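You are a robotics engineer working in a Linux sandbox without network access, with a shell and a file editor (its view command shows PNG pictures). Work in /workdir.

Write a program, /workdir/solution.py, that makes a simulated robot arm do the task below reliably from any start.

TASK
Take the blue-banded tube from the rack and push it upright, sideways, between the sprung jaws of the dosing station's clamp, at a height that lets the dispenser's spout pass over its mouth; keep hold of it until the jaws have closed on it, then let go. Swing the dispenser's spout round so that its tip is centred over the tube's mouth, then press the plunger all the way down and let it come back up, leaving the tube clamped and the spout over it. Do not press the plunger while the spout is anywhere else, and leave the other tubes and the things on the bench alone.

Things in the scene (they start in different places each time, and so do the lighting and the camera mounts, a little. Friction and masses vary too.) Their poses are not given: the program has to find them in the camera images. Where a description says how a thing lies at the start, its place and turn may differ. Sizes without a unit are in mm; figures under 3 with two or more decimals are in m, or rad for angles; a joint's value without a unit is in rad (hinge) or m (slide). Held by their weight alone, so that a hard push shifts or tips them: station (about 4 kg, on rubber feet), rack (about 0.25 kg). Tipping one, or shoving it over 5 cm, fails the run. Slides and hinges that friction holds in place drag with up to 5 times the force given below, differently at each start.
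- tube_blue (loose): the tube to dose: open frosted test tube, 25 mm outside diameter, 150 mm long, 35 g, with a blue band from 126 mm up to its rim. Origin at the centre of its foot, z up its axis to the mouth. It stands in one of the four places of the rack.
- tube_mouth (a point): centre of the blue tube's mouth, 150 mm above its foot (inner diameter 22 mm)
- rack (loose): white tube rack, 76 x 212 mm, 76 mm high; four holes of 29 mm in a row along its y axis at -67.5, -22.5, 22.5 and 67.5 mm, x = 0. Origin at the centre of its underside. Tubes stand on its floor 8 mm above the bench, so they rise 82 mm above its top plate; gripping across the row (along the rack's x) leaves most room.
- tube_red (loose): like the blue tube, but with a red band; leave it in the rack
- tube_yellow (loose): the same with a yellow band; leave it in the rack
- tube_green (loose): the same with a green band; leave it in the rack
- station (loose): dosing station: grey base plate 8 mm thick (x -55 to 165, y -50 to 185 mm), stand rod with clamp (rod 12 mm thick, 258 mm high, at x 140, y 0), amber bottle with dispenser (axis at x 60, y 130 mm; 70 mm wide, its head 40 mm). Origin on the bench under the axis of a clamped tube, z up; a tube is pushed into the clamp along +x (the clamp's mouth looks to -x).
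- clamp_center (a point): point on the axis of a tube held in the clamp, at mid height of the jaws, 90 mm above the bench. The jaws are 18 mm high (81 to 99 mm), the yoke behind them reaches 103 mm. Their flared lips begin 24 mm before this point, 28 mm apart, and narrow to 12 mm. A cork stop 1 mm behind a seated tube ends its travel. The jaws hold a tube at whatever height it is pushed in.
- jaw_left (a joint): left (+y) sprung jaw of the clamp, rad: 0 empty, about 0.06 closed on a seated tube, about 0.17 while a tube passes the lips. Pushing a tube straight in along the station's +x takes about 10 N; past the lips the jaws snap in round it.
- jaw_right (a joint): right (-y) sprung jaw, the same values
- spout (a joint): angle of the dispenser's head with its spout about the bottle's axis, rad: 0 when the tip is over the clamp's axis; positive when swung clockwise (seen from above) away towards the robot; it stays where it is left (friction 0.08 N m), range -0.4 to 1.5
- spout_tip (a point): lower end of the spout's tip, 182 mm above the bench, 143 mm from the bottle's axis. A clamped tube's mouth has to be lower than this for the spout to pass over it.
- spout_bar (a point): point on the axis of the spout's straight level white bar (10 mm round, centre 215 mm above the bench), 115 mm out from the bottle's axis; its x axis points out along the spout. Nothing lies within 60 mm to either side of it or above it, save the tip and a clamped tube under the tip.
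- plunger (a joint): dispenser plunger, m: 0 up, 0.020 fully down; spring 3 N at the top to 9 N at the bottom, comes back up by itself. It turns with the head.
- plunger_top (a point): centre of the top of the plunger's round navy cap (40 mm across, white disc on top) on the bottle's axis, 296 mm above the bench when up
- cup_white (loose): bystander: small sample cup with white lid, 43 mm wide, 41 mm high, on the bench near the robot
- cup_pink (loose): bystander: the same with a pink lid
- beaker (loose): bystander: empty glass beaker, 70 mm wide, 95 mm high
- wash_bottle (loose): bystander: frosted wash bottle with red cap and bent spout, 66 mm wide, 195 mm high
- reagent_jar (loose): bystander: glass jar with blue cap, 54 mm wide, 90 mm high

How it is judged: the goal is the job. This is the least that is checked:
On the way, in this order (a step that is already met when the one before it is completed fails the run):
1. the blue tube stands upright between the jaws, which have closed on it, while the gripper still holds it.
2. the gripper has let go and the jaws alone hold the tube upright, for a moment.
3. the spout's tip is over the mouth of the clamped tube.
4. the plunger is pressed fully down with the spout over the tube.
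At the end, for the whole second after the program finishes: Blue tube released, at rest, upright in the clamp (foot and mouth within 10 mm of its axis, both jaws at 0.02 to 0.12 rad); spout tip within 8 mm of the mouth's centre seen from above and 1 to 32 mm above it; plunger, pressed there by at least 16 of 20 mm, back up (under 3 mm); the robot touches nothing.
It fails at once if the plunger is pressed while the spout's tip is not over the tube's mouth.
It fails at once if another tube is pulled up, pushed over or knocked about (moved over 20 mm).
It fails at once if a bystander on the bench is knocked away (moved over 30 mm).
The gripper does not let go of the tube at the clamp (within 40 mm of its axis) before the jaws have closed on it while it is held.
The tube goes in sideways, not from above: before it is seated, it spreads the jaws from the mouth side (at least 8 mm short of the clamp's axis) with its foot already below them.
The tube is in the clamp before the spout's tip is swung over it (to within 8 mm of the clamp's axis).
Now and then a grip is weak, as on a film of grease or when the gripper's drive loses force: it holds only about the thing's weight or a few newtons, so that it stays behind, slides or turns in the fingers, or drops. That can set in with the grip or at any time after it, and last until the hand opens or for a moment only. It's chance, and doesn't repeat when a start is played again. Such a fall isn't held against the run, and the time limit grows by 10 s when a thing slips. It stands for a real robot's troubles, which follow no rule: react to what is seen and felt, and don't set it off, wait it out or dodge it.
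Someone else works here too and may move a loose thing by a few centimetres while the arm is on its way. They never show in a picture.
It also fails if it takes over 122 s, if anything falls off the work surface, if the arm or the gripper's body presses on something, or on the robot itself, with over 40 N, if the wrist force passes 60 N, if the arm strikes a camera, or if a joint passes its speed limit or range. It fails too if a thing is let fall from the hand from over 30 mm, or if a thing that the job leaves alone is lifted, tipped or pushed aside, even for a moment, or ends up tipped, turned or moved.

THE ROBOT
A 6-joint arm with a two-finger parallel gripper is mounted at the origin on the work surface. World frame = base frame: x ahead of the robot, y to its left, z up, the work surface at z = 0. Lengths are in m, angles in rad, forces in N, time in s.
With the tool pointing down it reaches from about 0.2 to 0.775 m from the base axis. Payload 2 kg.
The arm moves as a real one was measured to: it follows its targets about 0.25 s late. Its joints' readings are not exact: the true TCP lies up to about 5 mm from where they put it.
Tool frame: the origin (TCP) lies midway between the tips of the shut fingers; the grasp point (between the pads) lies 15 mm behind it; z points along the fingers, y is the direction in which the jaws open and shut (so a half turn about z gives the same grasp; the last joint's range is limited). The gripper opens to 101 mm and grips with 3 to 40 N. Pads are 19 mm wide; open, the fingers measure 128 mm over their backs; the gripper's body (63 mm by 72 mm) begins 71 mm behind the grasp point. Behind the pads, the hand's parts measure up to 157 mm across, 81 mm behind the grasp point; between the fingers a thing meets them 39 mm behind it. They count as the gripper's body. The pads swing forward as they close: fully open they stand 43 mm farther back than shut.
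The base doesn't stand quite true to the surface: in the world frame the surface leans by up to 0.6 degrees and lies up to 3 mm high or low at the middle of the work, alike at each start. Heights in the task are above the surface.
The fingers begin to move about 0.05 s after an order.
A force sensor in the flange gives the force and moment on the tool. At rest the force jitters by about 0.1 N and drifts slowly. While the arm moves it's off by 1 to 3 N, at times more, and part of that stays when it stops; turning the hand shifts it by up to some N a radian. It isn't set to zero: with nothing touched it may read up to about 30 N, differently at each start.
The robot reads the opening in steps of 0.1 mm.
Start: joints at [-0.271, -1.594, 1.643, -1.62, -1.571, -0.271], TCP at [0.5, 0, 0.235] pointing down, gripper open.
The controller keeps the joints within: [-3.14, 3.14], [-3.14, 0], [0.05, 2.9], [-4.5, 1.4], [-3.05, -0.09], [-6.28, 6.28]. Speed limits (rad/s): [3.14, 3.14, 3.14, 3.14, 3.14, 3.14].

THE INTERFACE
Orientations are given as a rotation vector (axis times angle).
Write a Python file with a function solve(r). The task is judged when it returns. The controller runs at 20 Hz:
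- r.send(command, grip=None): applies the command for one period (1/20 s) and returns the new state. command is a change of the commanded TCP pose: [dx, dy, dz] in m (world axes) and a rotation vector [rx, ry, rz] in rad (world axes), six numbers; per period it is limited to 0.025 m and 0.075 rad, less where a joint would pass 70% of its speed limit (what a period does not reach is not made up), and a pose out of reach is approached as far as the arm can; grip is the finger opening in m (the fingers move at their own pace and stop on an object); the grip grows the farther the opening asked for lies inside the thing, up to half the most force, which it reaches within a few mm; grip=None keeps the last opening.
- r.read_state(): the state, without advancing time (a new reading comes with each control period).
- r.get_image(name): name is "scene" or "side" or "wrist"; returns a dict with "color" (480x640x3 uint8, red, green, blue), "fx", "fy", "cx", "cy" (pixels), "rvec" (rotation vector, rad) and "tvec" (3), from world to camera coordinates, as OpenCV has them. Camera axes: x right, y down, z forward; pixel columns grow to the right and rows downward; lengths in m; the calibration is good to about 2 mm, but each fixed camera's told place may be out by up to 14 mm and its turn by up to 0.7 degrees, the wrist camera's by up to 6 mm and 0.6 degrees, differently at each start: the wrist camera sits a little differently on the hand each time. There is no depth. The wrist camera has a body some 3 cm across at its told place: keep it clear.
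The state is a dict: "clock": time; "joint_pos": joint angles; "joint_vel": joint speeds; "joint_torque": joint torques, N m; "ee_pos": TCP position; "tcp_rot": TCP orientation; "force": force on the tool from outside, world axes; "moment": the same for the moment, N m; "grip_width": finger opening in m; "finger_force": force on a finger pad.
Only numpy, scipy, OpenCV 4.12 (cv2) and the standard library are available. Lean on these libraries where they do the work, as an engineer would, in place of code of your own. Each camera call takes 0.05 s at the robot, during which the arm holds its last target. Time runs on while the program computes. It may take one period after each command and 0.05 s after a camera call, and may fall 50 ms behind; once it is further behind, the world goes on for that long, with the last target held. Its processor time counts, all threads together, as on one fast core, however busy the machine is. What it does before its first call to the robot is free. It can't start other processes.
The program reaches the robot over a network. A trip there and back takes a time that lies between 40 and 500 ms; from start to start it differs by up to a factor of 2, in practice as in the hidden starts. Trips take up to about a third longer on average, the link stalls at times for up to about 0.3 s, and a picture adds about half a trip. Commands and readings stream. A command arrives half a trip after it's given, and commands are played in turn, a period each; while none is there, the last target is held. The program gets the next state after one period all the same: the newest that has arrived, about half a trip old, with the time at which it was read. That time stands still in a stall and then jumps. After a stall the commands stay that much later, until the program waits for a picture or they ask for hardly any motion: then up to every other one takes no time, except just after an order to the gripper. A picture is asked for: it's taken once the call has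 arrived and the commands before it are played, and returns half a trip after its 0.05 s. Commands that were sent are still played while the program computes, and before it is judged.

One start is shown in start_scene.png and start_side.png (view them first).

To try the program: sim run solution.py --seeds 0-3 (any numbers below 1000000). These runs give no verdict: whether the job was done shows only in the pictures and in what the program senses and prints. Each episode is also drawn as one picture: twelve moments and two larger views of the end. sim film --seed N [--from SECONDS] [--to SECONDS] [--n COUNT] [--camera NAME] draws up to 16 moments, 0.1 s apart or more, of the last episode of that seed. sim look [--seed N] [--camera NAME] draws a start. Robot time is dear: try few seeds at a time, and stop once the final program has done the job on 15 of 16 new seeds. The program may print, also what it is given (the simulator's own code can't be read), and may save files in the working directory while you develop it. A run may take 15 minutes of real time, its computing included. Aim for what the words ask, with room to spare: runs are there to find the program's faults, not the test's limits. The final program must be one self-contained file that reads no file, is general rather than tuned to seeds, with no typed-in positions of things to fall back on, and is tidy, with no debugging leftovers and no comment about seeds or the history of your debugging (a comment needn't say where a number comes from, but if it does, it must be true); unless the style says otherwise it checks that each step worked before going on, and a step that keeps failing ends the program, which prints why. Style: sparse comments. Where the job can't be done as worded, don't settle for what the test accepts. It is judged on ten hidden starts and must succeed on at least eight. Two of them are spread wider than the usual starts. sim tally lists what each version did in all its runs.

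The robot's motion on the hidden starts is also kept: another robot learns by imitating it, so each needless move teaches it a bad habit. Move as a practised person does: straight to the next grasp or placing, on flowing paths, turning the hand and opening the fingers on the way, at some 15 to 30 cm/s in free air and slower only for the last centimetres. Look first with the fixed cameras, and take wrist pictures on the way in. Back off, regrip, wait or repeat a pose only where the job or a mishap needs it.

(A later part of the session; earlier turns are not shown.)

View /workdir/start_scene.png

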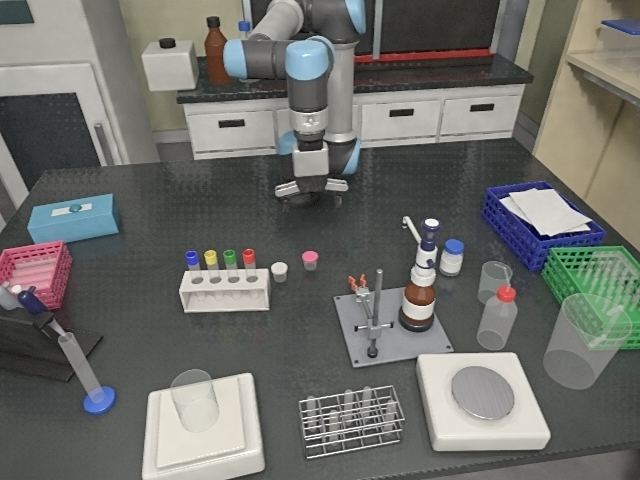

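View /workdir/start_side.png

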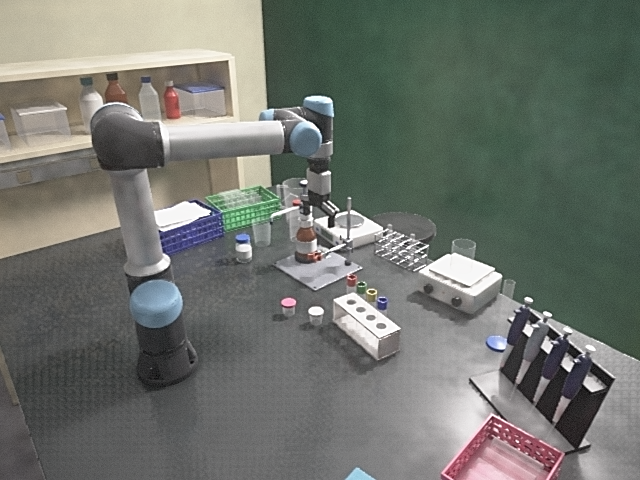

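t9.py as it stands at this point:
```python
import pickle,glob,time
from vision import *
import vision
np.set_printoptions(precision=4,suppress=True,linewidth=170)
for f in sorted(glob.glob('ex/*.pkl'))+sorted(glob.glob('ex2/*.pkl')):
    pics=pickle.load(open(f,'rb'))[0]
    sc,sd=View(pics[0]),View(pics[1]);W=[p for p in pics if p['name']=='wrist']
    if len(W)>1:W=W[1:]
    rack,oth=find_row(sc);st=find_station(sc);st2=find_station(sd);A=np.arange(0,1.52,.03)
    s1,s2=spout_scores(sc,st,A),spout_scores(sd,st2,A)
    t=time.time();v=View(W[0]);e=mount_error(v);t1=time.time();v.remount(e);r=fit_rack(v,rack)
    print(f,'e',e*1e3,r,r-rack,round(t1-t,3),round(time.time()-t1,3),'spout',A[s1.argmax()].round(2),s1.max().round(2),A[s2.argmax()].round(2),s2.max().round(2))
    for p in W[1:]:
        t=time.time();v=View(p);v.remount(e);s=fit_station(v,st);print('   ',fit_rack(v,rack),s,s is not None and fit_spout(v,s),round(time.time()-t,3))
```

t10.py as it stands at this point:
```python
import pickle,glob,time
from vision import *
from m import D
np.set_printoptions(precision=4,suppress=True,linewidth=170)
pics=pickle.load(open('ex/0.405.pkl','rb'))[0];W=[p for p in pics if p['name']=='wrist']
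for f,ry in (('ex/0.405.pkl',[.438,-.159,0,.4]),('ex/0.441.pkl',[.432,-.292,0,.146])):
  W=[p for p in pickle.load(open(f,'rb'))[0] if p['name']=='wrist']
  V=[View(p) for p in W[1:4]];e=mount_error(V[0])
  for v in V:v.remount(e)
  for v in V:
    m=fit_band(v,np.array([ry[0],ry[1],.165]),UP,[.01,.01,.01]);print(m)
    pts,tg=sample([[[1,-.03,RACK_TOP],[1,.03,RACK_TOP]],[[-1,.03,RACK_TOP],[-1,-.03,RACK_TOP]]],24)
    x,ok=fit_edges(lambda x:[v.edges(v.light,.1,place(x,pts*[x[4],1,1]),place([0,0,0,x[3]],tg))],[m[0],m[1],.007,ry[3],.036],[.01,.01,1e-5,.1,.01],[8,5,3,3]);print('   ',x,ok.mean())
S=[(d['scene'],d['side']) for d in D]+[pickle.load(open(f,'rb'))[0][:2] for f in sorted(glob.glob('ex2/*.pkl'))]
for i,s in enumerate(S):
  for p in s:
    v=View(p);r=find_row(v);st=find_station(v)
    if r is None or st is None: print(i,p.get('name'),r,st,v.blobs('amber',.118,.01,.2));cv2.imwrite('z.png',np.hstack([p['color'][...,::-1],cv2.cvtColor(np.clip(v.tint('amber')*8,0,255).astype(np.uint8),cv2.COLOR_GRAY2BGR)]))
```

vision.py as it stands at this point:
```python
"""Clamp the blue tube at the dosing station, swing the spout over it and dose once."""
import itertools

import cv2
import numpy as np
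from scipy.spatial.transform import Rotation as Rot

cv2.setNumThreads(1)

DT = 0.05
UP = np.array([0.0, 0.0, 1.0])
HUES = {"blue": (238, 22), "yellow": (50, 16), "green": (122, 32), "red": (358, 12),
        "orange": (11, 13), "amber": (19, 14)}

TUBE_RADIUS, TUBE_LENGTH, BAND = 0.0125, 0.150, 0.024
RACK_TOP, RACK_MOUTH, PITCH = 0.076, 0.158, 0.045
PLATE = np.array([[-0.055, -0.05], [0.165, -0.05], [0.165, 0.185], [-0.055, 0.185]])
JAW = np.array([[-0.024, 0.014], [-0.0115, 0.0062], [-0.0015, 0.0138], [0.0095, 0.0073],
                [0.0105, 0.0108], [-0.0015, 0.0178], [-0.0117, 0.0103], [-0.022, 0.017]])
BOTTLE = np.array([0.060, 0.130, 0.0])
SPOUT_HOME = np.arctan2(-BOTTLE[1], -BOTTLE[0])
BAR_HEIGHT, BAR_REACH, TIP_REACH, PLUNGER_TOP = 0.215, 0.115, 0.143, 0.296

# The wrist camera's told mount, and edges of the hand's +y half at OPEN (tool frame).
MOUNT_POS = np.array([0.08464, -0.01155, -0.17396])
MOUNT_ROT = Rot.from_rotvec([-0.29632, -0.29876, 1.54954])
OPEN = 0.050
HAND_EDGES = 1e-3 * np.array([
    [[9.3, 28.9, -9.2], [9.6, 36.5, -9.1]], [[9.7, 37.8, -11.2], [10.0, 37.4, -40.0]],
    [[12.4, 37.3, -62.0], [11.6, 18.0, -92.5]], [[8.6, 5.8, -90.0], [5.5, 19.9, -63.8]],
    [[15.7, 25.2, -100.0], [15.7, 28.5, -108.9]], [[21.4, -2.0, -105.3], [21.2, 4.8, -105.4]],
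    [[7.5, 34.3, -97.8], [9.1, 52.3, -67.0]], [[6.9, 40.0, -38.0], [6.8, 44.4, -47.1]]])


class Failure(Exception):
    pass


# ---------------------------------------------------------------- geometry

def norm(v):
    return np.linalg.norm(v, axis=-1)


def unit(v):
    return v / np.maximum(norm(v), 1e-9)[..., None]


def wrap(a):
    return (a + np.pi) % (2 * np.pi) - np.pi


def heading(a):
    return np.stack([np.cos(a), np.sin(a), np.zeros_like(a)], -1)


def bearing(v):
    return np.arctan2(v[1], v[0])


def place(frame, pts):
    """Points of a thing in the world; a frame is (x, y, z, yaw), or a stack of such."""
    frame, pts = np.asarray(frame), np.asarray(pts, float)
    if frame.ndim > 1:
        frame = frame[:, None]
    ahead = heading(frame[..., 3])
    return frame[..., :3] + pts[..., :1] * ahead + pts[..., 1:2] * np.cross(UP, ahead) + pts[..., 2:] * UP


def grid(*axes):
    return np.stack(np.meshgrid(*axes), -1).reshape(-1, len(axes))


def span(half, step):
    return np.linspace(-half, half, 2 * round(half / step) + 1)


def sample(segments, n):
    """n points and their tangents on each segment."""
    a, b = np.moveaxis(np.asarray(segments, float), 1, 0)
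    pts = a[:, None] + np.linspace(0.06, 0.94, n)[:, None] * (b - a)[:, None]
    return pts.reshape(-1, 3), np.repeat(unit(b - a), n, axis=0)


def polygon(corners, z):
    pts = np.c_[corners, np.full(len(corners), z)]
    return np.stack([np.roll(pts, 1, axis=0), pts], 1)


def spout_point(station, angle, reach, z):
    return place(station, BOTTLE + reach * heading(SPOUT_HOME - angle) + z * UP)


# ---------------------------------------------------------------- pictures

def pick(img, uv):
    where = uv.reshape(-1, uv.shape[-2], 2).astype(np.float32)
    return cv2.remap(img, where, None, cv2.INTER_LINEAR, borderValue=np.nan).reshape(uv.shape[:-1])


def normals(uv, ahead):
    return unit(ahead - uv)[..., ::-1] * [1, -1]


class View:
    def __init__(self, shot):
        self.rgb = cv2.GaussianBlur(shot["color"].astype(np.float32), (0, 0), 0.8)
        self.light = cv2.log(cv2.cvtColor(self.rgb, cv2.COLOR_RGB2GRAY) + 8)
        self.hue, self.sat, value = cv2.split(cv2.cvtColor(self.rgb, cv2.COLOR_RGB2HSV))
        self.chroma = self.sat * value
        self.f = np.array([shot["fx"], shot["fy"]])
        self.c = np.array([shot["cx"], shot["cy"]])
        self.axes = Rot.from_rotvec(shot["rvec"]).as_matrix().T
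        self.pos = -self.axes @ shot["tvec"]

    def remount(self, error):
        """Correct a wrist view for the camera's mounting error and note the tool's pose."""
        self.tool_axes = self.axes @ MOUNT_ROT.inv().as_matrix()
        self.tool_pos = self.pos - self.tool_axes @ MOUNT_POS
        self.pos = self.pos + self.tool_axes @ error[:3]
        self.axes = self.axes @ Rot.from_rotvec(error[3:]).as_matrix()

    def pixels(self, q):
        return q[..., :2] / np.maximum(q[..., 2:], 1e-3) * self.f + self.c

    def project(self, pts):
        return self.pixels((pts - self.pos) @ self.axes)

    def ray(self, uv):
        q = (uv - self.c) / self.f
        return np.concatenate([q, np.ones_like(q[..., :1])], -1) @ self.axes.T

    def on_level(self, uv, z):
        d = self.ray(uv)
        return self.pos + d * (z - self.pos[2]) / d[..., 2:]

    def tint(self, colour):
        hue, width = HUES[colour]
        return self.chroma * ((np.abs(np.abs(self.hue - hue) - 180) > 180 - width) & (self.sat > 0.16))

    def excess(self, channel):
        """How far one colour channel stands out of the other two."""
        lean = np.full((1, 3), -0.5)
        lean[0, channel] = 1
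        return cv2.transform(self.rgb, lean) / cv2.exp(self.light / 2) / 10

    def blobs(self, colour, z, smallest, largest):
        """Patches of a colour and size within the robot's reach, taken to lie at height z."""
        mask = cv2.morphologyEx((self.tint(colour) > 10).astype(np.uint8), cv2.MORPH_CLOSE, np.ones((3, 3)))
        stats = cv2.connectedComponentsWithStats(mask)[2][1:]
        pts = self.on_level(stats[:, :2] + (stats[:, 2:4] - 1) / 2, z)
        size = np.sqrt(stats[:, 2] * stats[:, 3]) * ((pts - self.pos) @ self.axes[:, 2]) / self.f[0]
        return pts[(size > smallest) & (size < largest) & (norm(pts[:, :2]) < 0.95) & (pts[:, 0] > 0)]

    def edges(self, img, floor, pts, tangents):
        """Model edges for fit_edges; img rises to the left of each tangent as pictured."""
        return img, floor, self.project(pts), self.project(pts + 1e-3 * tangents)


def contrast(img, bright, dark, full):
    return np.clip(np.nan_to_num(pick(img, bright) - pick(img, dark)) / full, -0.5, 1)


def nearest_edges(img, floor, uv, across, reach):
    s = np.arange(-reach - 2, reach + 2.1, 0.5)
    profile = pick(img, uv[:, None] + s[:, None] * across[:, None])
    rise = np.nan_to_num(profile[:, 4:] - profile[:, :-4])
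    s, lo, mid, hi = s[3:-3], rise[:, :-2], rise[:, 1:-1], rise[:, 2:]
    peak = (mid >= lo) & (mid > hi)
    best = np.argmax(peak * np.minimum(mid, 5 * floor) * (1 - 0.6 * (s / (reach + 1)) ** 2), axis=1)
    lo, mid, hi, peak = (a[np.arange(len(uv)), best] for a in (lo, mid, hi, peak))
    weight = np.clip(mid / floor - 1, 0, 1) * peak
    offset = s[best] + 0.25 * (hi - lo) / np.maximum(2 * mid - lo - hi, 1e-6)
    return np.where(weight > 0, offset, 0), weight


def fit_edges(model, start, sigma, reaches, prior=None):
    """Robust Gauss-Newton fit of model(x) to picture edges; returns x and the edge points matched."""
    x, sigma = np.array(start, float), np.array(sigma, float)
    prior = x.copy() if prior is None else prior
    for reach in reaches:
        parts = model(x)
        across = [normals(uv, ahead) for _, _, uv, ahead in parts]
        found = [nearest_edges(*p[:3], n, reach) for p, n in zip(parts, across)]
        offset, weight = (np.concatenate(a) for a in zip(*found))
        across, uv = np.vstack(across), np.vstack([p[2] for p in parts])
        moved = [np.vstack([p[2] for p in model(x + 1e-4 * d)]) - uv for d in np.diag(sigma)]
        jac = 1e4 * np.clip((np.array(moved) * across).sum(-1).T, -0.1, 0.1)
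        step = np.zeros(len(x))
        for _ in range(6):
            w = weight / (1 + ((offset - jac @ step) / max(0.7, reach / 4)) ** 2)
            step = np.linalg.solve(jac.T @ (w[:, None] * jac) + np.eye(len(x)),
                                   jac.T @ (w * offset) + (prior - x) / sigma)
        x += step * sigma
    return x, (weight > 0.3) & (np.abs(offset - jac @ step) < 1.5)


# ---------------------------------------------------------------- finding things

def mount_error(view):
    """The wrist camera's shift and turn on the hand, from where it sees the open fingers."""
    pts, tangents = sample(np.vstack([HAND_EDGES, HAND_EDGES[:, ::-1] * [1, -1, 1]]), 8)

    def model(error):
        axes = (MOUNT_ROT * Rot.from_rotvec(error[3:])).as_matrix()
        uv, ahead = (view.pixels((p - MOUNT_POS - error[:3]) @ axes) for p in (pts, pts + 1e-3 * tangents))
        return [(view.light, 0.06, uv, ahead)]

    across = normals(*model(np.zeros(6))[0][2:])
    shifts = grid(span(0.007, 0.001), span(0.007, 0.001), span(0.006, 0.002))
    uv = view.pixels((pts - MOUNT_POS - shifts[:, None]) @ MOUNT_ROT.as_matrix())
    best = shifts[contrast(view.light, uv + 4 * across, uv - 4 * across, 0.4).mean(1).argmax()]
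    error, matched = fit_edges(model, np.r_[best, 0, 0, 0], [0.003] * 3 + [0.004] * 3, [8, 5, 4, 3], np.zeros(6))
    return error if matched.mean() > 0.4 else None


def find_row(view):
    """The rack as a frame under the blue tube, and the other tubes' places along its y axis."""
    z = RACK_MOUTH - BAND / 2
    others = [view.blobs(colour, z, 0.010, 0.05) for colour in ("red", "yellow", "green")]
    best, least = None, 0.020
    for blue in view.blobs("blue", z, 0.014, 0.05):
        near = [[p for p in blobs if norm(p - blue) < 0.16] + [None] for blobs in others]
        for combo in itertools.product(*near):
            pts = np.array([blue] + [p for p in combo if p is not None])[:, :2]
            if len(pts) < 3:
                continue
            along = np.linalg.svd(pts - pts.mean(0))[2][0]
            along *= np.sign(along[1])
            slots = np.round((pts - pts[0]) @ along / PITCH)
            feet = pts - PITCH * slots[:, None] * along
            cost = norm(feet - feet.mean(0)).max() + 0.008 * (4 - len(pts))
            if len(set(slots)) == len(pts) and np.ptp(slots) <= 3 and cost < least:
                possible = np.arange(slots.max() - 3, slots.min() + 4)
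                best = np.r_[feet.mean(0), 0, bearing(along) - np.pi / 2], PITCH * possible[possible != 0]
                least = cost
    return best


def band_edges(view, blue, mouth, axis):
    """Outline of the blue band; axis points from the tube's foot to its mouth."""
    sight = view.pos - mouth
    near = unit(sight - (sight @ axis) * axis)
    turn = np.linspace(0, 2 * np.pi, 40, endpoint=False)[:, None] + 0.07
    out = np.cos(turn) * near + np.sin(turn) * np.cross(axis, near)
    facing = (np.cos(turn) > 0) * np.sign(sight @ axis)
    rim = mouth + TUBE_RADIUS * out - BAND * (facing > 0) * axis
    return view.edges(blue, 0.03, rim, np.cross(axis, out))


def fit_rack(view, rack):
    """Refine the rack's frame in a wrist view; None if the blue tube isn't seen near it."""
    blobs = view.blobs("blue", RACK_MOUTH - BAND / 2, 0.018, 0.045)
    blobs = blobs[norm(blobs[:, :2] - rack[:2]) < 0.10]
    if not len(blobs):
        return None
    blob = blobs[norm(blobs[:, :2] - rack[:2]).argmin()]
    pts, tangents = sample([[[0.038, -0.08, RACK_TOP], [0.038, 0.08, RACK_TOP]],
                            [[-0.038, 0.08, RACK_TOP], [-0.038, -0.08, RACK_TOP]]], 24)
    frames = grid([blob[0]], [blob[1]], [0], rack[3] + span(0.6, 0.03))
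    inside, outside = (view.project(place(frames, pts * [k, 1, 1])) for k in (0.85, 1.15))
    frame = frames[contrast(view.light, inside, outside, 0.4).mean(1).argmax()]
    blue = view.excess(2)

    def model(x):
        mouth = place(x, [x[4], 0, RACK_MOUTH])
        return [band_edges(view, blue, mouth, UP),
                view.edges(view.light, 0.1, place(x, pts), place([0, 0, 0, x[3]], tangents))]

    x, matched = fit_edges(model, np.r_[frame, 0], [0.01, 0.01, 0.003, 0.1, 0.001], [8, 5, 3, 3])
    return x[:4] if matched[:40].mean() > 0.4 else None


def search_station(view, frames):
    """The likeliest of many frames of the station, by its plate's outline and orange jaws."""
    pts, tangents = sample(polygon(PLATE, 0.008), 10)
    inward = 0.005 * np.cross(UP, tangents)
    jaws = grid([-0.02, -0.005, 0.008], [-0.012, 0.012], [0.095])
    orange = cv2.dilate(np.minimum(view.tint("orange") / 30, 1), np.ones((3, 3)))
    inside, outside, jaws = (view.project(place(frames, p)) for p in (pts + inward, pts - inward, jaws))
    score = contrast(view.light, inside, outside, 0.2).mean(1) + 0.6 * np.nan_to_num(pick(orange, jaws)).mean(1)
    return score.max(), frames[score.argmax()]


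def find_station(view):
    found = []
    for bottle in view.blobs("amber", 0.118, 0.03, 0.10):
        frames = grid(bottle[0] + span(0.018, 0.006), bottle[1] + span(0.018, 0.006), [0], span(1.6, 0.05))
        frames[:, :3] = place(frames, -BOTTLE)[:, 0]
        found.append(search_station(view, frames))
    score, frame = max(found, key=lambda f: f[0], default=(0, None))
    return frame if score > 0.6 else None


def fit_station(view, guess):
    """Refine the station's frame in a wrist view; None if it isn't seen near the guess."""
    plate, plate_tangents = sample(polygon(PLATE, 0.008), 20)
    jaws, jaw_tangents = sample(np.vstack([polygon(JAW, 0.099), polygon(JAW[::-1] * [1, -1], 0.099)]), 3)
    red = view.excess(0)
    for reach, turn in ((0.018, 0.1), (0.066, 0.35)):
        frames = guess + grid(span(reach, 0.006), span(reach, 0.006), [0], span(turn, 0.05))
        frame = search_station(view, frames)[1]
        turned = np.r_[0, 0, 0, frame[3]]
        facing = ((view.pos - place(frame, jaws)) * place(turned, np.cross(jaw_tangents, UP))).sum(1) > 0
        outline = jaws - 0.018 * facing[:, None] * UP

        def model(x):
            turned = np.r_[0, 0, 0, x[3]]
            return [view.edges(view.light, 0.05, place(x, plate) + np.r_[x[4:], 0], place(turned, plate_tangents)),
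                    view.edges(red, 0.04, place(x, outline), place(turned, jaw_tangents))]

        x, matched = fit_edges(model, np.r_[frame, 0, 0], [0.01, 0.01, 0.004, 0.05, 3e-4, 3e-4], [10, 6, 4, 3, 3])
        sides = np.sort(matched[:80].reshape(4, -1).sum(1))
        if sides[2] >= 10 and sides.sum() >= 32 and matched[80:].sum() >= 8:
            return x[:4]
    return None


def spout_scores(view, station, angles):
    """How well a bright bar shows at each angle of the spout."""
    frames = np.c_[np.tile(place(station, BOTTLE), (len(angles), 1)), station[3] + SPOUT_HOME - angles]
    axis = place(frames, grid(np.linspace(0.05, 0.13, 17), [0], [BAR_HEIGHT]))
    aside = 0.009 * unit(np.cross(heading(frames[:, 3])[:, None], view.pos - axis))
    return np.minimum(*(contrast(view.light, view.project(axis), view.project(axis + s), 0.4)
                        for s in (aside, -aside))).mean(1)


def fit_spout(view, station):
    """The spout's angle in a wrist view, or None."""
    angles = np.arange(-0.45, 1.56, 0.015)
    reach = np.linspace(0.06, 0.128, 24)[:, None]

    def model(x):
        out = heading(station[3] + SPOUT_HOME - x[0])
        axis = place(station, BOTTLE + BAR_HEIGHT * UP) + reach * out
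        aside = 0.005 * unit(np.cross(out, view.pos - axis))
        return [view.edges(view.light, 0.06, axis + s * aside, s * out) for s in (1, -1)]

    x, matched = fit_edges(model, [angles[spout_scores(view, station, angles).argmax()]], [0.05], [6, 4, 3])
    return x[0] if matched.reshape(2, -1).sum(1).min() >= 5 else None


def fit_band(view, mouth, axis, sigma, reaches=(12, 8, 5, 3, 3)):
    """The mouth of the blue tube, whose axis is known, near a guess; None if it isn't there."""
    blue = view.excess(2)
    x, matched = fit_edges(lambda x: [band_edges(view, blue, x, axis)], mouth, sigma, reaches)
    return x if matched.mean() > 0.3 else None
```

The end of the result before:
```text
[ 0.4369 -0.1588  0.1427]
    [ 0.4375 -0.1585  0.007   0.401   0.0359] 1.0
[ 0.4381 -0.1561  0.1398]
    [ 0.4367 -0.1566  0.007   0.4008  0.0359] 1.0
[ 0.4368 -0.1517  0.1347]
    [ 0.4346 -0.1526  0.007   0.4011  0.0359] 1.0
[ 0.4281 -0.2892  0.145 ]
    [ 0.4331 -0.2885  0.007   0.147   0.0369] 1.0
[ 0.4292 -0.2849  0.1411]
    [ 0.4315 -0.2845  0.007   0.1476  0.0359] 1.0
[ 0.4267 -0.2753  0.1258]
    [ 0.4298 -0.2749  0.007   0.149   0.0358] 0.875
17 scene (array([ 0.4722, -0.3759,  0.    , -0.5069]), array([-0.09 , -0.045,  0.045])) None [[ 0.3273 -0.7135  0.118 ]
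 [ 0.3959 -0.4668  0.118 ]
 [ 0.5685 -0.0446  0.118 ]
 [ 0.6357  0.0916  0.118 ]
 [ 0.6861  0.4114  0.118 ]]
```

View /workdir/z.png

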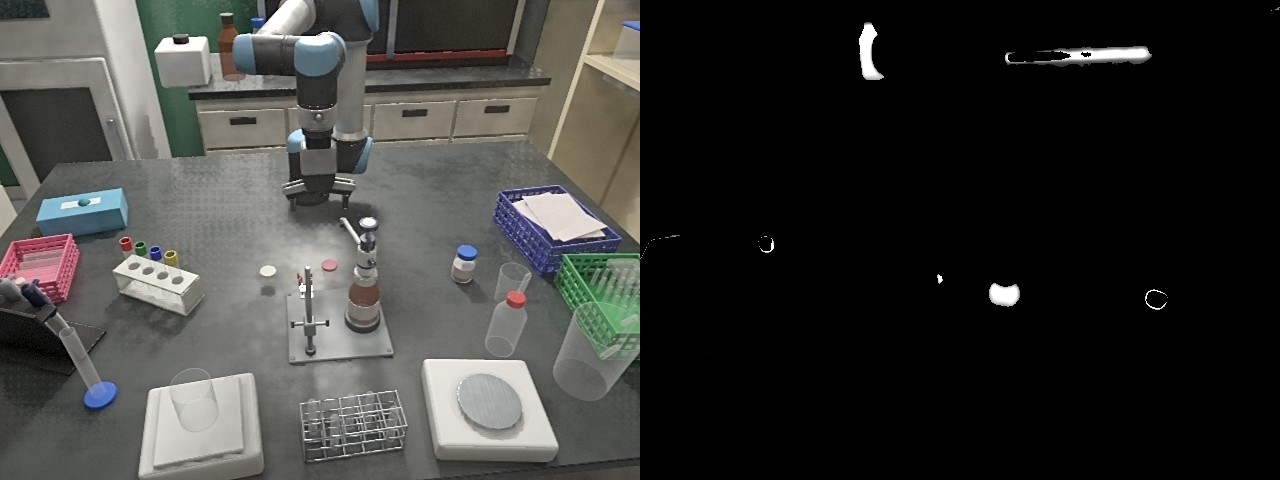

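```bash
cd /workdir; cat > t10.py <<'E'
import pickle,glob,time
from vision import *
np.set_printoptions(precision=4,suppress=True,linewidth=170)
ims=[]
for f,ry in (('ex/0.405.pkl',[.438,-.159,0,.4]),('ex/0.441.pkl',[.432,-.292,0,.146])):
  W=[p for p in pickle.load(open(f,'rb'))[0] if p['name']=='wrist']
  V=[View(p) for p in W[1:4]];e=mount_error(V[0])
  for v in V:v.remount(e)
  row=[];row2=[]
  for v in V:
    b=v.blobs('blue',.152,.018,.045)[0]
    m=fit_band(v,np.array([b[0],b[1],.165]),UP,[.01,.01,.0001]);print(b,m)
    bl=v.excess(2);uv=band_edges(v,bl,m,UP)[2];c=uv.mean(0).astype(int)-50
    for r,src in ((row,v.rgb[...,::-1]),(row2,np.repeat(bl[...,None]*300+30,3,2))):
      im=cv2.resize(np.clip(src[c[1]:c[1]+100,c[0]:c[0]+100],0,255).astype(np.uint8),None,fx=5,fy=5,interpolation=cv2.INTER_CUBIC)
      for u in uv:cv2.circle(im,tuple(((u-c)*5+2).astype(int)),2,(0,255,0),-1)
      r.append(im)
  ims+=[np.hstack(row),np.hstack(row2)]
cv2.imwrite('z.png',np.vstack(ims))
p=pickle.load(open(sorted(glob.glob('ex2/*.pkl'))[5],'rb'))[0]
view=View(p[0])
for bottle in view.blobs("amber", 0.118, 0.03, 0.10):
        frames = grid(bottle[0] + span(0.03, 0.006), bottle[1] + span(0.018, 0.006), [0], span(1.6, 0.05))
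        frames[:, :3] = place(frames, -BOTTLE)[:, 0]
        s,fr=search_station(view, frames);print(s,fr,place(fr,BOTTLE)-bottle)
E
python3 t10.py
```

View /workdir/z.png

```text
[ 0.4392 -0.1643  0.152 ] [ 0.44   -0.1656  0.165 ]
[ 0.4404 -0.1642  0.152 ] [ 0.4399 -0.1656  0.165 ]
[ 0.4401 -0.1639  0.152 ] [ 0.4395 -0.1656  0.165 ]
[ 0.4308 -0.2936  0.152 ] [ 0.4325 -0.2954  0.165 ]
[ 0.4316 -0.2936  0.152 ] [ 0.4326 -0.2951  0.165 ]
[ 0.4314 -0.2939  0.152 ] [ 0.4324 -0.2951  0.165 ]
0.37203068 [ 0.3901 -0.6154  0.      0.35  ] [ 0.006 -0.006 -0.118]
0.7259015 [ 0.5517 -0.0324  0.      0.    ] [-0.024  0.006 -0.118]
0.32373554 [ 0.5983  0.303   0.     -0.4   ] [ 0.018 -0.012 -0.118]
```

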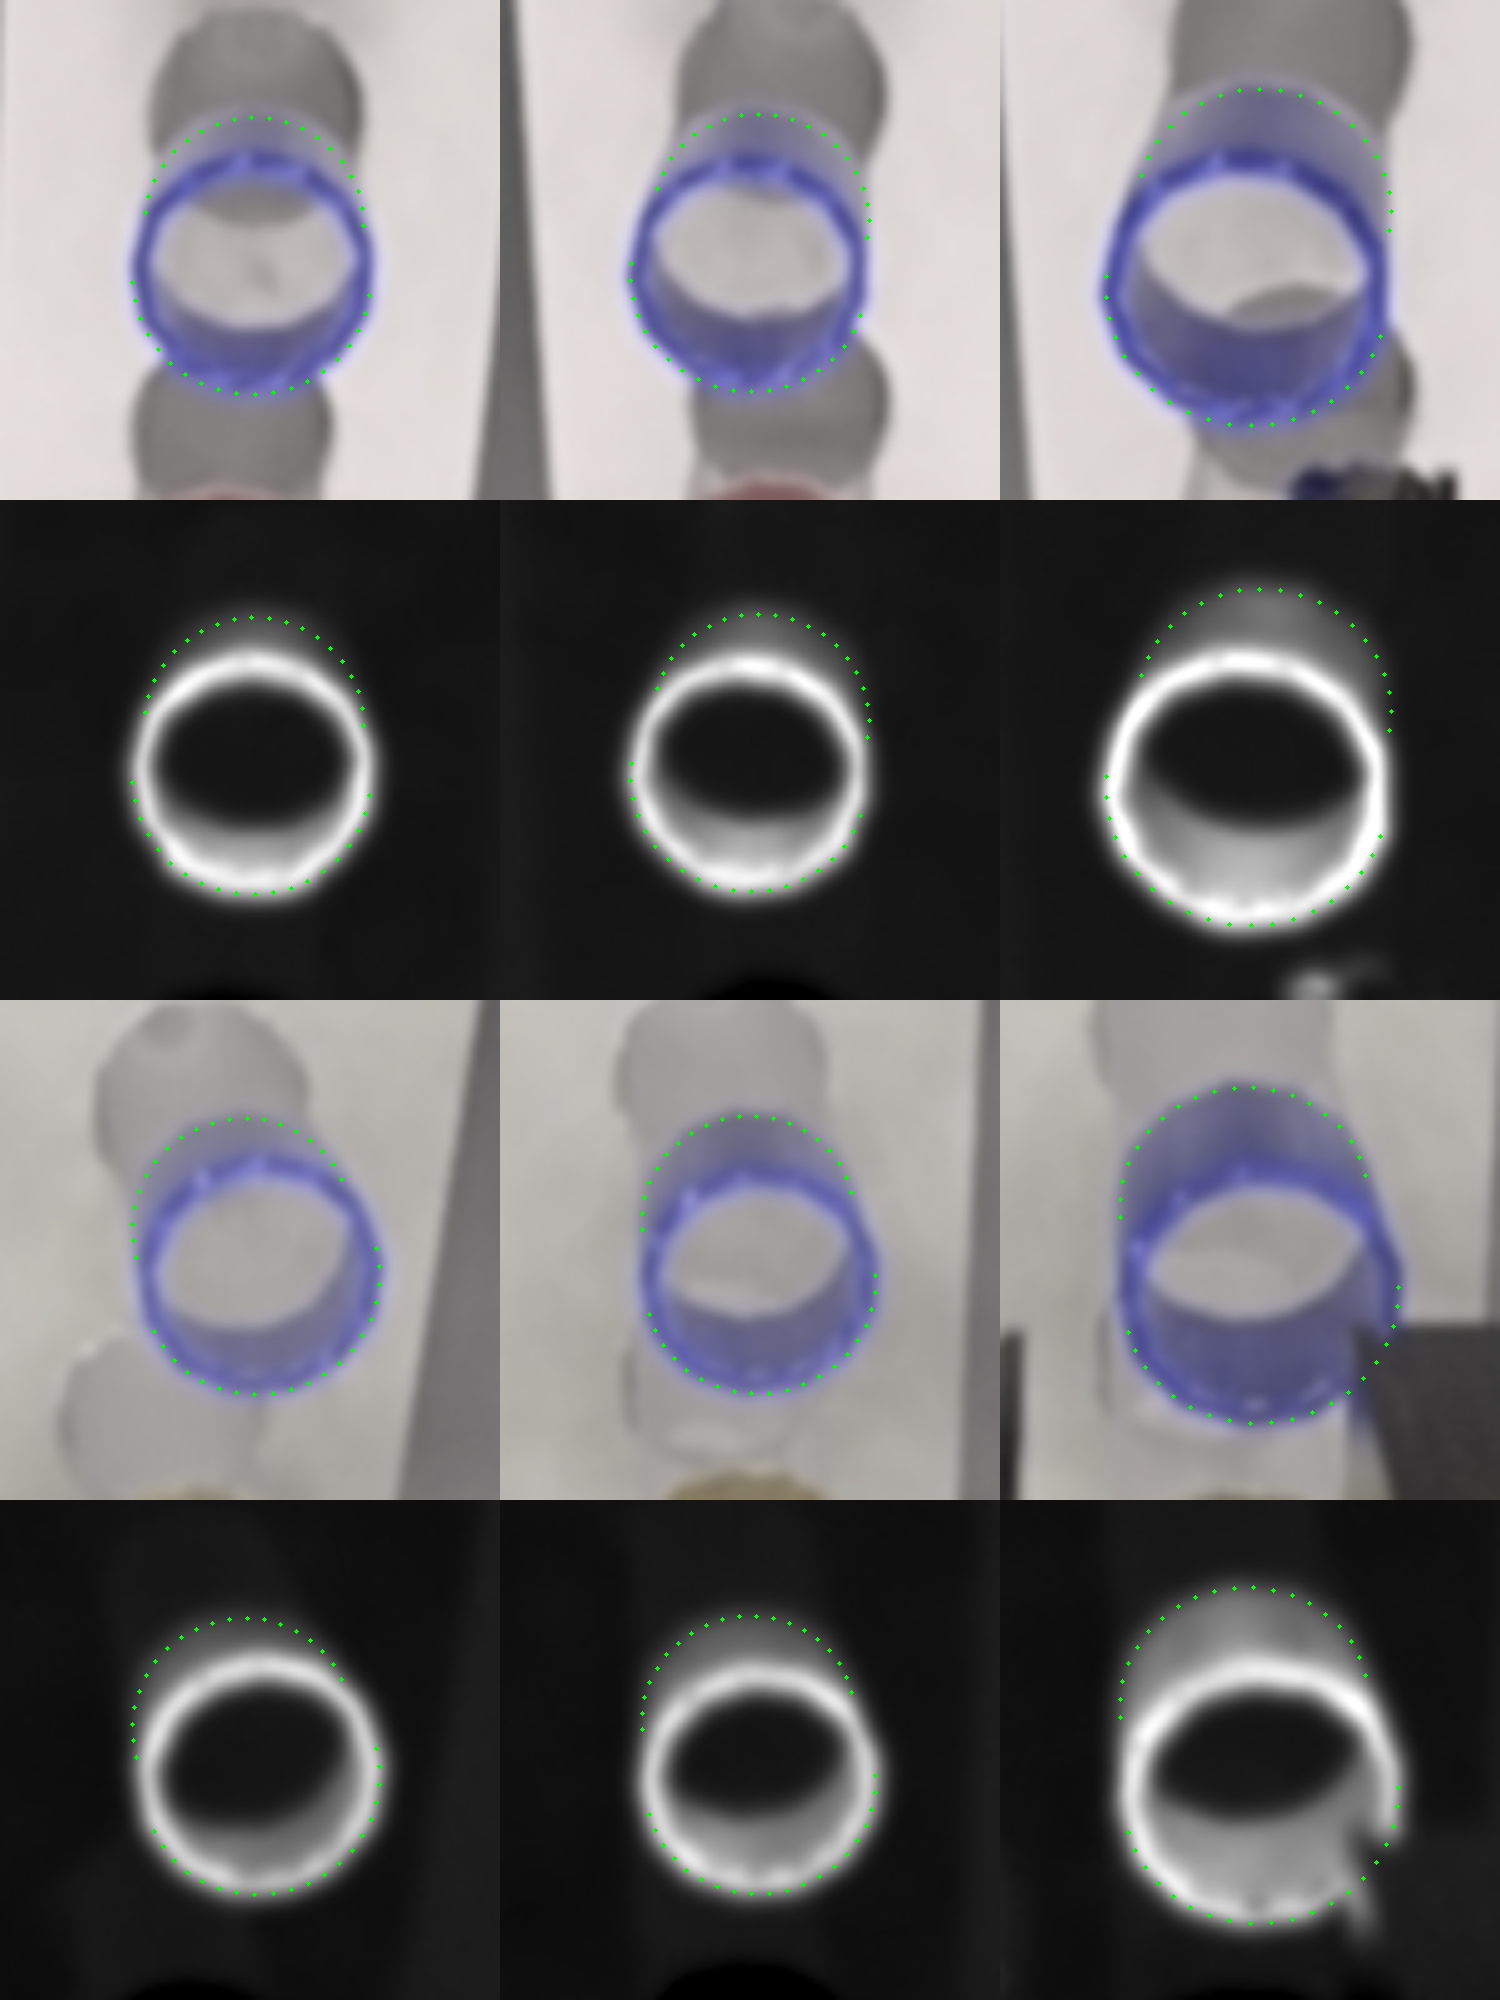

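```bash
cd /workdir; python3 - <<'E'
s=open('vision.py').read()
a=s.index('def band_edges');b=s.index('def fit_rack')
s=s[:a]+'''def rim_edges(view, blue, mouth, axis):
    """Outer and inner edge of the blue tube's rim; axis points from its foot to its mouth."""
    first = unit(np.cross(axis, view.axes[:, 0]))
    turn = np.linspace(0, 2 * np.pi, 24, endpoint=False)[:, None]
    out = np.cos(turn) * first + np.sin(turn) * np.cross(axis, first)
    ahead = np.cross(axis, out)
    return view.edges(blue, 0.04, mouth + np.vstack([TUBE_RADIUS * out, 0.011 * out]), np.vstack([ahead, -ahead]))


def search_rim(view, blue, mouths, axis):
    """The likeliest of many places of the blue tube's mouth."""
    first = unit(np.cross(axis, view.axes[:, 0]))
    turn = np.linspace(0, 2 * np.pi, 20, endpoint=False)[:, None]
    out = np.cos(turn) * first + np.sin(turn) * np.cross(axis, first)
    inner, rim, outer = (view.project(mouths[:, None] + radius * out) for radius in (0.009, 0.0118, 0.0145))
    return mouths[(contrast(blue, rim, inner, 0.3) + contrast(blue, rim, outer, 0.3)).mean(1).argmax()]


'''+s[b:]
s=s.replace('0.038','0.036')
s=s.replace('''    blob = blobs[norm(blobs[:, :2] - rack[:2]).argmin()]
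''','''    blob = blobs[norm(blobs[:, :2] - rack[:2]).argmin()]
    blue = view.excess(2)
    mouth = search_rim(view, blue, blob + grid(span(0.006, 0.001), span(0.006, 0.001), [BAND / 2]), UP)
''').replace('grid([blob[0]], [blob[1]], [0]','grid([mouth[0]], [mouth[1]], [0]').replace('''argmax()]
    blue = view.excess(2)

    def model(x):
        mouth = place(x, [x[4], 0, RACK_MOUTH])
        return [band_edges(view, blue, mouth, UP),''','''argmax()]

    def model(x):
        return [rim_edges(view, blue, place(x, [x[4], 0, RACK_MOUTH]), UP),''').replace('[0.01, 0.01, 0.003, 0.1, 0.001], [8, 5, 3, 3]','[0.01, 0.01, 0.005, 0.1, 0.001], [5, 4, 3, 3]').replace('matched[:40]','matched[:48]')
s=s.replace('"amber", 0.118','"amber", 0.105').replace('bottle[0] + span(0.018, 0.006), bottle[1] + span(0.018, 0.006), [0], span(1.6, 0.05)','bottle[0] + span(0.024, 0.006), bottle[1] + span(0.018, 0.006), [0], span(1.5, 0.05)').replace('score > 0.6','score > 0.55')
s=s[:s.index('def fit_band')]+'''def fit_mouth(view, mouths, axis, sigma):
    """The blue tube's mouth, starting from the likeliest of the places given; None if it isn't seen."""
    blue = view.excess(2)
    start = search_rim(view, blue, mouths, axis)
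    x, matched = fit_edges(lambda x: [rim_edges(view, blue, x, axis)], start, sigma, [5, 4, 3, 3])
    return x if matched.mean() > 0.3 else None
'''
open('vision.py','w').write(s)
E
python3 t9.py
cat > motion.py <<'E'


# ---------------------------------------------------------------- motion

def tool_turn(pose):
    """A pose is (x, y, z, yaw, pitch); with yaw and pitch 0 the tool points down, its x ahead."""
    return Rot.from_euler("ZYX", [pose[3], pose[4], np.pi])


def rounded(points, radius):
    """A dense path through the points, with its corners cut by up to radius."""
    path = [points[0]]
    t = np.linspace(0, 1, 12)[:, None]
    for i in range(1, len(points) - 1):
        corner = points[i]
        ends = []
        for j in (i - 1, i + 1):
            share = 1.0 if j in (0, len(points) - 1) else 0.5
            ends.append(corner + (points[j] - corner) * min(share, radius[i - 1] / max(norm((points[j] - corner)[:3]), 1e-9)))
        path.extend((1 - t) ** 2 * ends[0] + 2 * t * (1 - t) * corner + t ** 2 * ends[1])
    return np.array(path + [points[-1]])


class Arm:
    SCALE = np.array([1, 1, 1, 0.19, 0.19])     # metres of path that a radian counts for
    ACCELERATION = 0.7

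    def __init__(self, robot):
        self.robot = robot
        self.state = robot.read_state()
        self.pose = np.r_[self.state["ee_pos"], bearing(Rot.from_rotvec(self.state["tcp_rot"]).apply([1, 0, 0])), 0]
        self.opening = None
        self.history = [self.state]

    @property
    def at(self):
        return np.asarray(self.state["ee_pos"])

    @property
    def width(self):
        return self.state["grip_width"]

    def force(self, n=3):
        return np.mean([s["force"] for s in self.history[-n:]], axis=0)

    def step(self, pose=None):
        pose = self.pose if pose is None else pose
        turn = (tool_turn(pose) * tool_turn(self.pose).inv()).as_rotvec()
        self.state = self.robot.send(np.r_[pose[:3] - self.pose[:3], turn], self.opening)
        self.pose = np.array(pose)
        self.history.append(self.state)

    def target(self, pos, yaw=None, pitch=0.0):
        yaw = self.pose[3] if yaw is None else yaw
        return np.r_[pos, yaw, pitch]

    def move(self, *poses, speed=0.25, radius=0.03, slow=(0.0, 0.0), start=(0.0, 0.0), watch=None):
        """Run through the poses. slow and start are (length, speed) of the path's last and first
        stretch. watch is called each period and ends the move, with False, by returning true."""
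        path = rounded(np.array([self.pose, *poses]), np.broadcast_to(radius, len(poses) - 1))
        length = np.r_[0, np.cumsum(norm(np.diff(path * self.SCALE, axis=0)))]
        if length[-1] < 1e-5:
            return True
        s = np.linspace(0, length[-1], int(length[-1] / 0.001) + 3)
        dense = np.stack([np.interp(s, length, column) for column in path.T], 1)
        bend = np.pad(norm(np.diff(dense * self.SCALE, 2, axis=0)) / s[1] ** 2, 1)
        limit = np.minimum(speed, np.sqrt(2 * self.ACCELERATION / np.maximum(np.convolve(bend, np.ones(9) / 9)[4:-4], 1e-6)))
        limit[s > s[-1] - slow[0]] = slow[1]
        limit[s < start[0]] = start[1]
        limit[[0, -1]] = 0
        v = np.sqrt((limit ** 2 + 2 * self.ACCELERATION * np.abs(s[:, None] - s)).min(1))
        t = np.r_[0, np.cumsum(2 * s[1] / (v[1:] + v[:-1]))]
        for now in np.linspace(0, t[-1], int(t[-1] / DT) + 2)[1:]:
            self.step(np.array([np.interp(now, t, column) for column in dense.T]))
            if watch and watch():
                return False
        return True

    def settle(self, within=0.0007, watch=None):
        """Let the arm catch up with its target, or come to rest against something."""
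        for n in range(30):
            recent = self.history[-5:]
            still = n > 9 and recent[-1]["clock"] - recent[0]["clock"] > 0.12 and norm(self.at - recent[0]["ee_pos"]) < 2e-4
            if norm(self.at - self.pose[:3]) < within or still:
                break
            self.step()
            if watch and watch():
                return False
        return True

    def grip(self, opening, until):
        """Order the fingers to an opening and wait until they have passed a width."""
        sign = np.sign(opening - self.width)
        self.opening = opening
        for _ in range(30):
            self.step()
            if sign * (self.width - until) >= 0:
                break
E
cat > task.py <<'E'


class Job:
    def __init__(self, r):
        self.robot=r; self.arm=Arm(r); self.mount=None
    def wrist(self):
        v=View(self.robot.get_image("wrist"))
        if self.mount is None: self.mount=mount_error(v)
        v.remount(self.mount); return v
    def run(self):
        arm=self.arm
        views=[View(self.robot.get_image(n)) for n in ("scene","side")]
        rack,others=find_row(views[0]); sts=[find_station(v) for v in views]
        A=np.arange(0,1.52,.03); ang=A[sum(spout_scores(v,s,A) for v,s in zip(views,sts)).argmax()]
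        st=sts[0]
        arm.opening=OPEN
        arm.move(arm.target(place(rack,[0,0,.225]),rack[3]-np.pi/2))
        rack=fit_rack(self.wrist(),rack); print('rack',rack,self.mount)
        yaw=rack[3]-np.pi/2
        arm.opening=0.042
        arm.move(arm.target(place(rack,[0,0,.175]),yaw),arm.target(place(rack,[0,0,RACK_MOUTH-.045]),yaw),speed=.18,slow=(.015,.07),radius=.015)
        arm.settle(.004)
        arm.grip(0.015,0.027)
        for _ in range(4): arm.step()
        print('grip',arm.width,arm.state['finger_force'])
        self.wrist()
        top=arm.pose[:3]+.165*UP
        arm.move(arm.target(top),arm.target(place(st,[-.07,-.015,top[2]]),st[3]-np.pi/2),arm.target(place(st,[-.07,-.015,.225]),st[3]-np.pi/2),radius=.01)
        v=self.wrist(); st=fit_station(v,st)
        g=grid(span(.012,.001),span(.002,.001),np.arange(-.056,-.01,.002))
        m=fit_mouth(v,v.tool_pos+g@v.tool_axes.T,UP,[.005]*3); inhand=(m-v.tool_pos)@v.tool_axes
        print('station',st,'in hand',inhand)
        yaw=st[3]-np.pi/2
        z=.169+inhand[2]; y=inhand[0]
        arm.move(arm.target(place(st,[-.05,y,z]),yaw),arm.target(place(st,[-.036,y,z]),yaw),speed=.15,radius=.03)
        arm.settle();self.wrist()
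        f0=arm.force(); 
        arm.move(arm.target(place(st,[0,y,z])),speed=.03,watch=lambda: norm(arm.force(1)-f0)>35)
        arm.settle()
        for _ in range(4): arm.step()
        self.wrist()
        arm.grip(0.045,0.035)
        yaw=st[3]+SPOUT_HOME-ang
        arm.move(arm.target(place(st,[0,0,.25])),arm.target(spout_point(st,ang,BAR_REACH,.255),yaw),radius=.05)
        v=self.wrist(); st=fit_station(v,st); ang2=fit_spout(v,st)
        m=fit_mouth(v,place(st,grid(span(.01,.001),span(.01,.001),[.169])),UP,[.005,.005,.005])
        print('station',st,ang,ang2,'mouth',m-place(st,[0,0,0]))
        ang=ang2
        bar=lambda a,z=.201: arm.target(spout_point(st,a,BAR_REACH,z),st[3]+SPOUT_HOME-a)
        arm.move(bar(ang,.23),bar(ang),speed=.15);arm.settle(.004)
        arm.grip(.009,.012)
        arm.move(*[bar(a) for a in np.linspace(ang,0,20)[1:]],speed=.2)
        arm.settle();self.wrist()
        arm.grip(.03,.018)
        arm.move(bar(0,.25),arm.target(spout_point(st,0,.09,.30)),radius=.05)
        v=self.wrist(); st=fit_station(v,st); ang2=fit_spout(v,st)
        m=fit_mouth(v,place(st,grid(span(.01,.001),span(.01,.001),[.169])),UP,[.005,.005,.005])
        print('station',st,ang2,'mouth',m-place(st,[0,0,0]))
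        arm.opening=0
        arm.move(arm.target(spout_point(st,0,.06,.325)),arm.target(spout_point(st,0,0,.325)),arm.target(spout_point(st,0,0,.306)),speed=.15)
        arm.settle();f0=arm.force()
        arm.move(arm.target(spout_point(st,0,0,.27)),speed=.008,watch=lambda: arm.force(1)[2]-f0[2]>12)
        arm.move(arm.target(spout_point(st,0,0,.32)),speed=.08);arm.settle()
        self.wrist()

def solve(r):
    Job(r).run()
E
cat > wrap.py <<'E'


import pickle as _pk, traceback as _tb
np.set_printoptions(precision=4,suppress=True,linewidth=170)
_solve=solve
class _Spy:
    def __init__(s,r): s.r=r;s.log=[];s.pics=[];s.cmd=np.array(r.read_state()['ee_pos'])
    def read_state(s): return s.r.read_state()
    def send(s,c,grip=None):
        st=s.r.send(c,grip);s.cmd=s.cmd+c[:3];s.log.append(dict(st,cmd=s.cmd,grip=grip));return st
    def get_image(s,n):
        p=s.r.get_image(n);s.pics.append(dict(p,name=n,s=s.r.read_state(),k=len(s.log)));return p
def solve(r):
    s=_Spy(r)
    try: _solve(s)
    except Exception: print(_tb.format_exc()[-700:])
    tag='%.4f'%np.abs(s.pics[0]['tvec']).sum()
    print('tag',tag);_pk.dump((s.pics,s.log),open('/workdir/logs/%s.pkl'%tag,'wb'))
E
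mkdir -p logs; cat > build.sh <<'E'
cat vision.py motion.py task.py > solution.py; cat solution.py wrap.py > dev.py
E
cat > show.py <<'E'
import pickle,sys,cv2,numpy as np
np.set_printoptions(precision=2,suppress=True,linewidth=170)
pics,log=pickle.load(open('logs/%s.pkl'%sys.argv[1],'rb'))
if len(sys.argv)>2:
    for s in log:
        if float(sys.argv[2])<=s['clock']<=float(sys.argv[3]): print('%.2f'%s['clock'],s['ee_pos']*1e3,(s['cmd']-s['ee_pos'])*1e3,'w %.1f ff %.1f'%(s['grip_width']*1e3,s['finger_force']),s['force'],s['moment'])
else:
    ims=[cv2.putText(p['color'][...,::-1].copy(),'%.1f'%p['s']['clock'],(5,25),0,.8,(0,255,0),2) for p in pics[2:]][:12]
    ims+=[ims[0]*0]*(-len(ims)%3)
    cv2.imwrite('z.png',np.vstack([np.hstack(ims[i:i+3]) for i in range(0,len(ims),3)]))
E
sh build.sh; sim run dev.py --seeds 0-1
```

```text
ex/0.405.pkl e [ 1.8386 -2.9268 -0.0657  5.6577  2.5012  6.4198] [ 0.4407 -0.1661  0.006   0.4013] [ 0.0354 -0.0007  0.006  -0.016 ] 0.021 0.011 spout 1.02 1.0 1.14 -0.03
    [ 0.4407 -0.1662  0.0062  0.4022] [ 0.5433 -0.0376  0.0102 -0.738 ] None 0.031
    [ 0.4401 -0.1657  0.0064  0.4022] None False 0.101
    None [ 0.5413 -0.0368  0.0097 -0.7321] None 0.021
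    None [ 0.541  -0.0368  0.0097 -0.7316] None 0.021
    None [ 0.5416 -0.0371  0.0086 -0.7331] None 0.02
    None [ 0.539  -0.0356  0.0075 -0.7271] 1.120164862756431 0.025
    None [ 0.5407 -0.0367  0.0084 -0.733 ] None 0.022
ex/0.441.pkl e [ 1.2732  3.0919 -0.7168  2.5078  1.3733  4.114 ] [ 0.4351 -0.2976  0.0138  0.1469] [-0.0067 -0.0022  0.0138  0.009 ] 0.017 0.011 spout 1.11 1.0 1.14 0.99
    [ 0.433  -0.2948  0.0053  0.1475] None False 0.091
    [ 0.4327 -0.2949  0.006   0.1474] None False 0.091
    None [0.5016 0.1255 0.0063 0.0798] None 0.021
    None [0.502  0.1249 0.0067 0.0812] None 0.02
    None [0.5016 0.1259 0.0049 0.0768] None 0.02
    None [0.5005 0.1254 0.0076 0.0811] 1.1081380699353145 0.021
    None [0.5018 0.1254 0.0052 0.0797] None 0.02
ex2/0.4363.pkl e [ 0.6202 -1.3245  3.2976 -1.0064 -1.1701  0.9241] [ 0.4501 -0.2613  0.0075 -0.3778] [ 0.0133 -0.0069  0.0075  0.0005] 0.017 0.011 spout 1.26 0.92 1.38 0.52
ex2/0.4369.pkl e [-0.141  -3.1218  1.5216 -5.6118 -4.3389  0.3393] [ 0.4488 -0.2817  0.0066  0.0246] [ 0.0114 -0.0041  0.0066  0.008 ] 0.018 0.011 spout 1.2 1.0 1.23 0.94
ex2/0.4546.pkl e [ 2.4936 -1.0395 -3.223  -4.5016 -2.1649  5.2482] [ 0.4766 -0.2802  0.0084  0.3493] [ 0.0225 -0.0092  0.0084  0.0154] 0.018 0.011 spout 1.29 1.0 1.38 0.81
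ex2/0.4620.pkl e [-1.1167 -1.6239  0.3021  1.6772  4.0192 -3.7741] [ 0.472  -0.4219  0.0087 -0.1368] [0.01   0.0044 0.0087 0.0168] 0.018 0.011 spout 1.23 0.03 1.35 0.72
ex2/0.4714.pkl e [ 1.7145  1.7857 -1.3752 -4.719   1.9968 -4.7938] [ 0.4943 -0.3496  0.0079  0.014 ] [ 0.0218  0.0001  0.0079 -0.0125] 0.018 0.011 spout 0.72 0.04 1.23 0.97
ex2/0.4716.pkl e [ 2.3477 -2.1217  2.7394  0.7296  1.9553 -4.0518] [ 0.4645 -0.3935  0.0175 -0.5051] [-0.0077 -0.0176  0.0175  0.0019] 0.018 0.011 spout 0.87 0.97 0.99 0.84
ex2/0.5136.pkl e [-2.4446 -1.0461  1.4784  0.3683  3.844  -3.4029] [ 0.5096 -0.2408  0.0081  0.1634] [-0.0048 -0.0028  0.0081  0.0105] 0.017 0.011 spout 0.9 0.99 0.93 0.99
ex2/0.5224.pkl e [-4.0605  0.413   1.8233 -1.995  -2.8424 -3.137 ] [ 0.5221 -0.2749  0.007   0.2692] [-0.0009 -0.0002  0.007   0.0125] 0.018 0.011 spout 0.9 0.98 0.9 0.89
ex2/0.5254.pkl e [-2.7285  4.4025  1.138   7.6223  1.0736  5.1698] [ 0.53   -0.278   0.0073  0.2931] [ 0.004  -0.0037  0.0073  0.0051] 0.016 0.011 spout 1.23 0.14 1.26 0.84
ex2/0.5497.pkl e [-2.1337 -0.0944 -0.3496 -2.6275 -5.5243  1.7543] [ 0.5648 -0.1251  0.0056  0.1763] [0.0141 0.0035 0.0056 0.0038] 0.018 0.012 spout 1.29 0.83 1.32 1.0
ex2/0.6361.pkl e [ 2.7203 -0.3536  1.5899 -0.3218  2.9823 -3.0745] [ 0.6262 -0.2182  0.0088  0.3601] [-0.0107 -0.0138  0.0088  0.017 ] 0.017 0.011 spout 1.11 0.61 1.2 0.99
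ex2/0.6408.pkl e [ 1.5862 -2.1046 -0.7206  3.2275 -0.6698  2.0911] [ 0.649  -0.1906  0.0065  0.2423] [ 0.0076 -0.0061  0.0065 -0.0108] 0.016 0.011 spout 0.9 1.0 0.87 1.0
seed 0: ran (10.88 s, 0.17 s of it while the program computed)
  peaks (forces smoothed over 0.04 s; joint_speed as a share of its limit): {'wrist_N': 2.49, 'joint_speed': 0.43}
  printed:
    rack [ 0.4405 -0.166   0.006   0.4011] [ 0.0019 -0.0029  0.      0.005   0.0025  0.0067]
    grip 0.024321 17.329158782958984
    Traceback (most recent call last):
      File "/workdir/dev.py", line 535, in solve
        try: _solve(s)
             ~~~~~~^^^
      File "/workdir/dev.py", line 520, in solve
        Job(r).run()
        ~~~~~~~~~~^^
      File "/workdir/dev.py", line 484, in run
        m=fit_mouth(v,v.tool_pos+g@v.tool_axes.T,UP,[.005]*3); inhand=(m-v.tool_pos)@v.tool_axes
                                                                       ~^~~~~~~~~~~
    TypeError: unsupported operand type(s) for -: 'NoneType' and 'float'
    
    tag 1.7791
seed 1: ran (19.75 s, 0.23 s of it while the program computed)
  peaks (forces smoothed over 0.04 s; joint_speed as a share of its limit): {'wrist_N': 6.01, 'joint_speed': 0.44}
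  printed:
    rack [ 0.4346 -0.2973  0.0121  0.1467] [ 0.0013  0.0031 -0.0007  0.0022  0.0014  0.0043]
    grip 0.024321 17.45016574859619
    station [0.5018 0.1258 0.0061 0.0756] in hand [-0.0044  0.0015 -0.0366]
                                                  ~~~~~~~~~^^^^^^
      File "/workdir/dev.py", line 346, in fit_spout
        x, matched = fit_edges(model, [angles[spout_scores(view, station, angles).argmax()]], [0.05], [6, 4, 3])
                                              ~~~~~~~~~~~~^^^^^^^^^^^^^^^^^^^^^^^
      File "/workdir/dev.py", line 328, in spout_scores
        frames = np.c_[np.tile(place(station, BOTTLE), (len(angles), 1)), station[3] + SPOUT_HOME - angles]
                               ~~~~~^^^^^^^^^^^^^^^^^
      File "/workdir/dev.py", line 66, in place
        ahead = heading(frame[..., 3])
                        ~~~~~^^^^^^^^
    IndexError: too many indices for array: array is 0-dimensional, but 1 were indexed
    
    tag 1.7874
seed 0 drawn, picture: /workdir/pics/film_28_0.png
seed 1 drawn, picture: /workdir/pics/film_28_1.png
2 run
```

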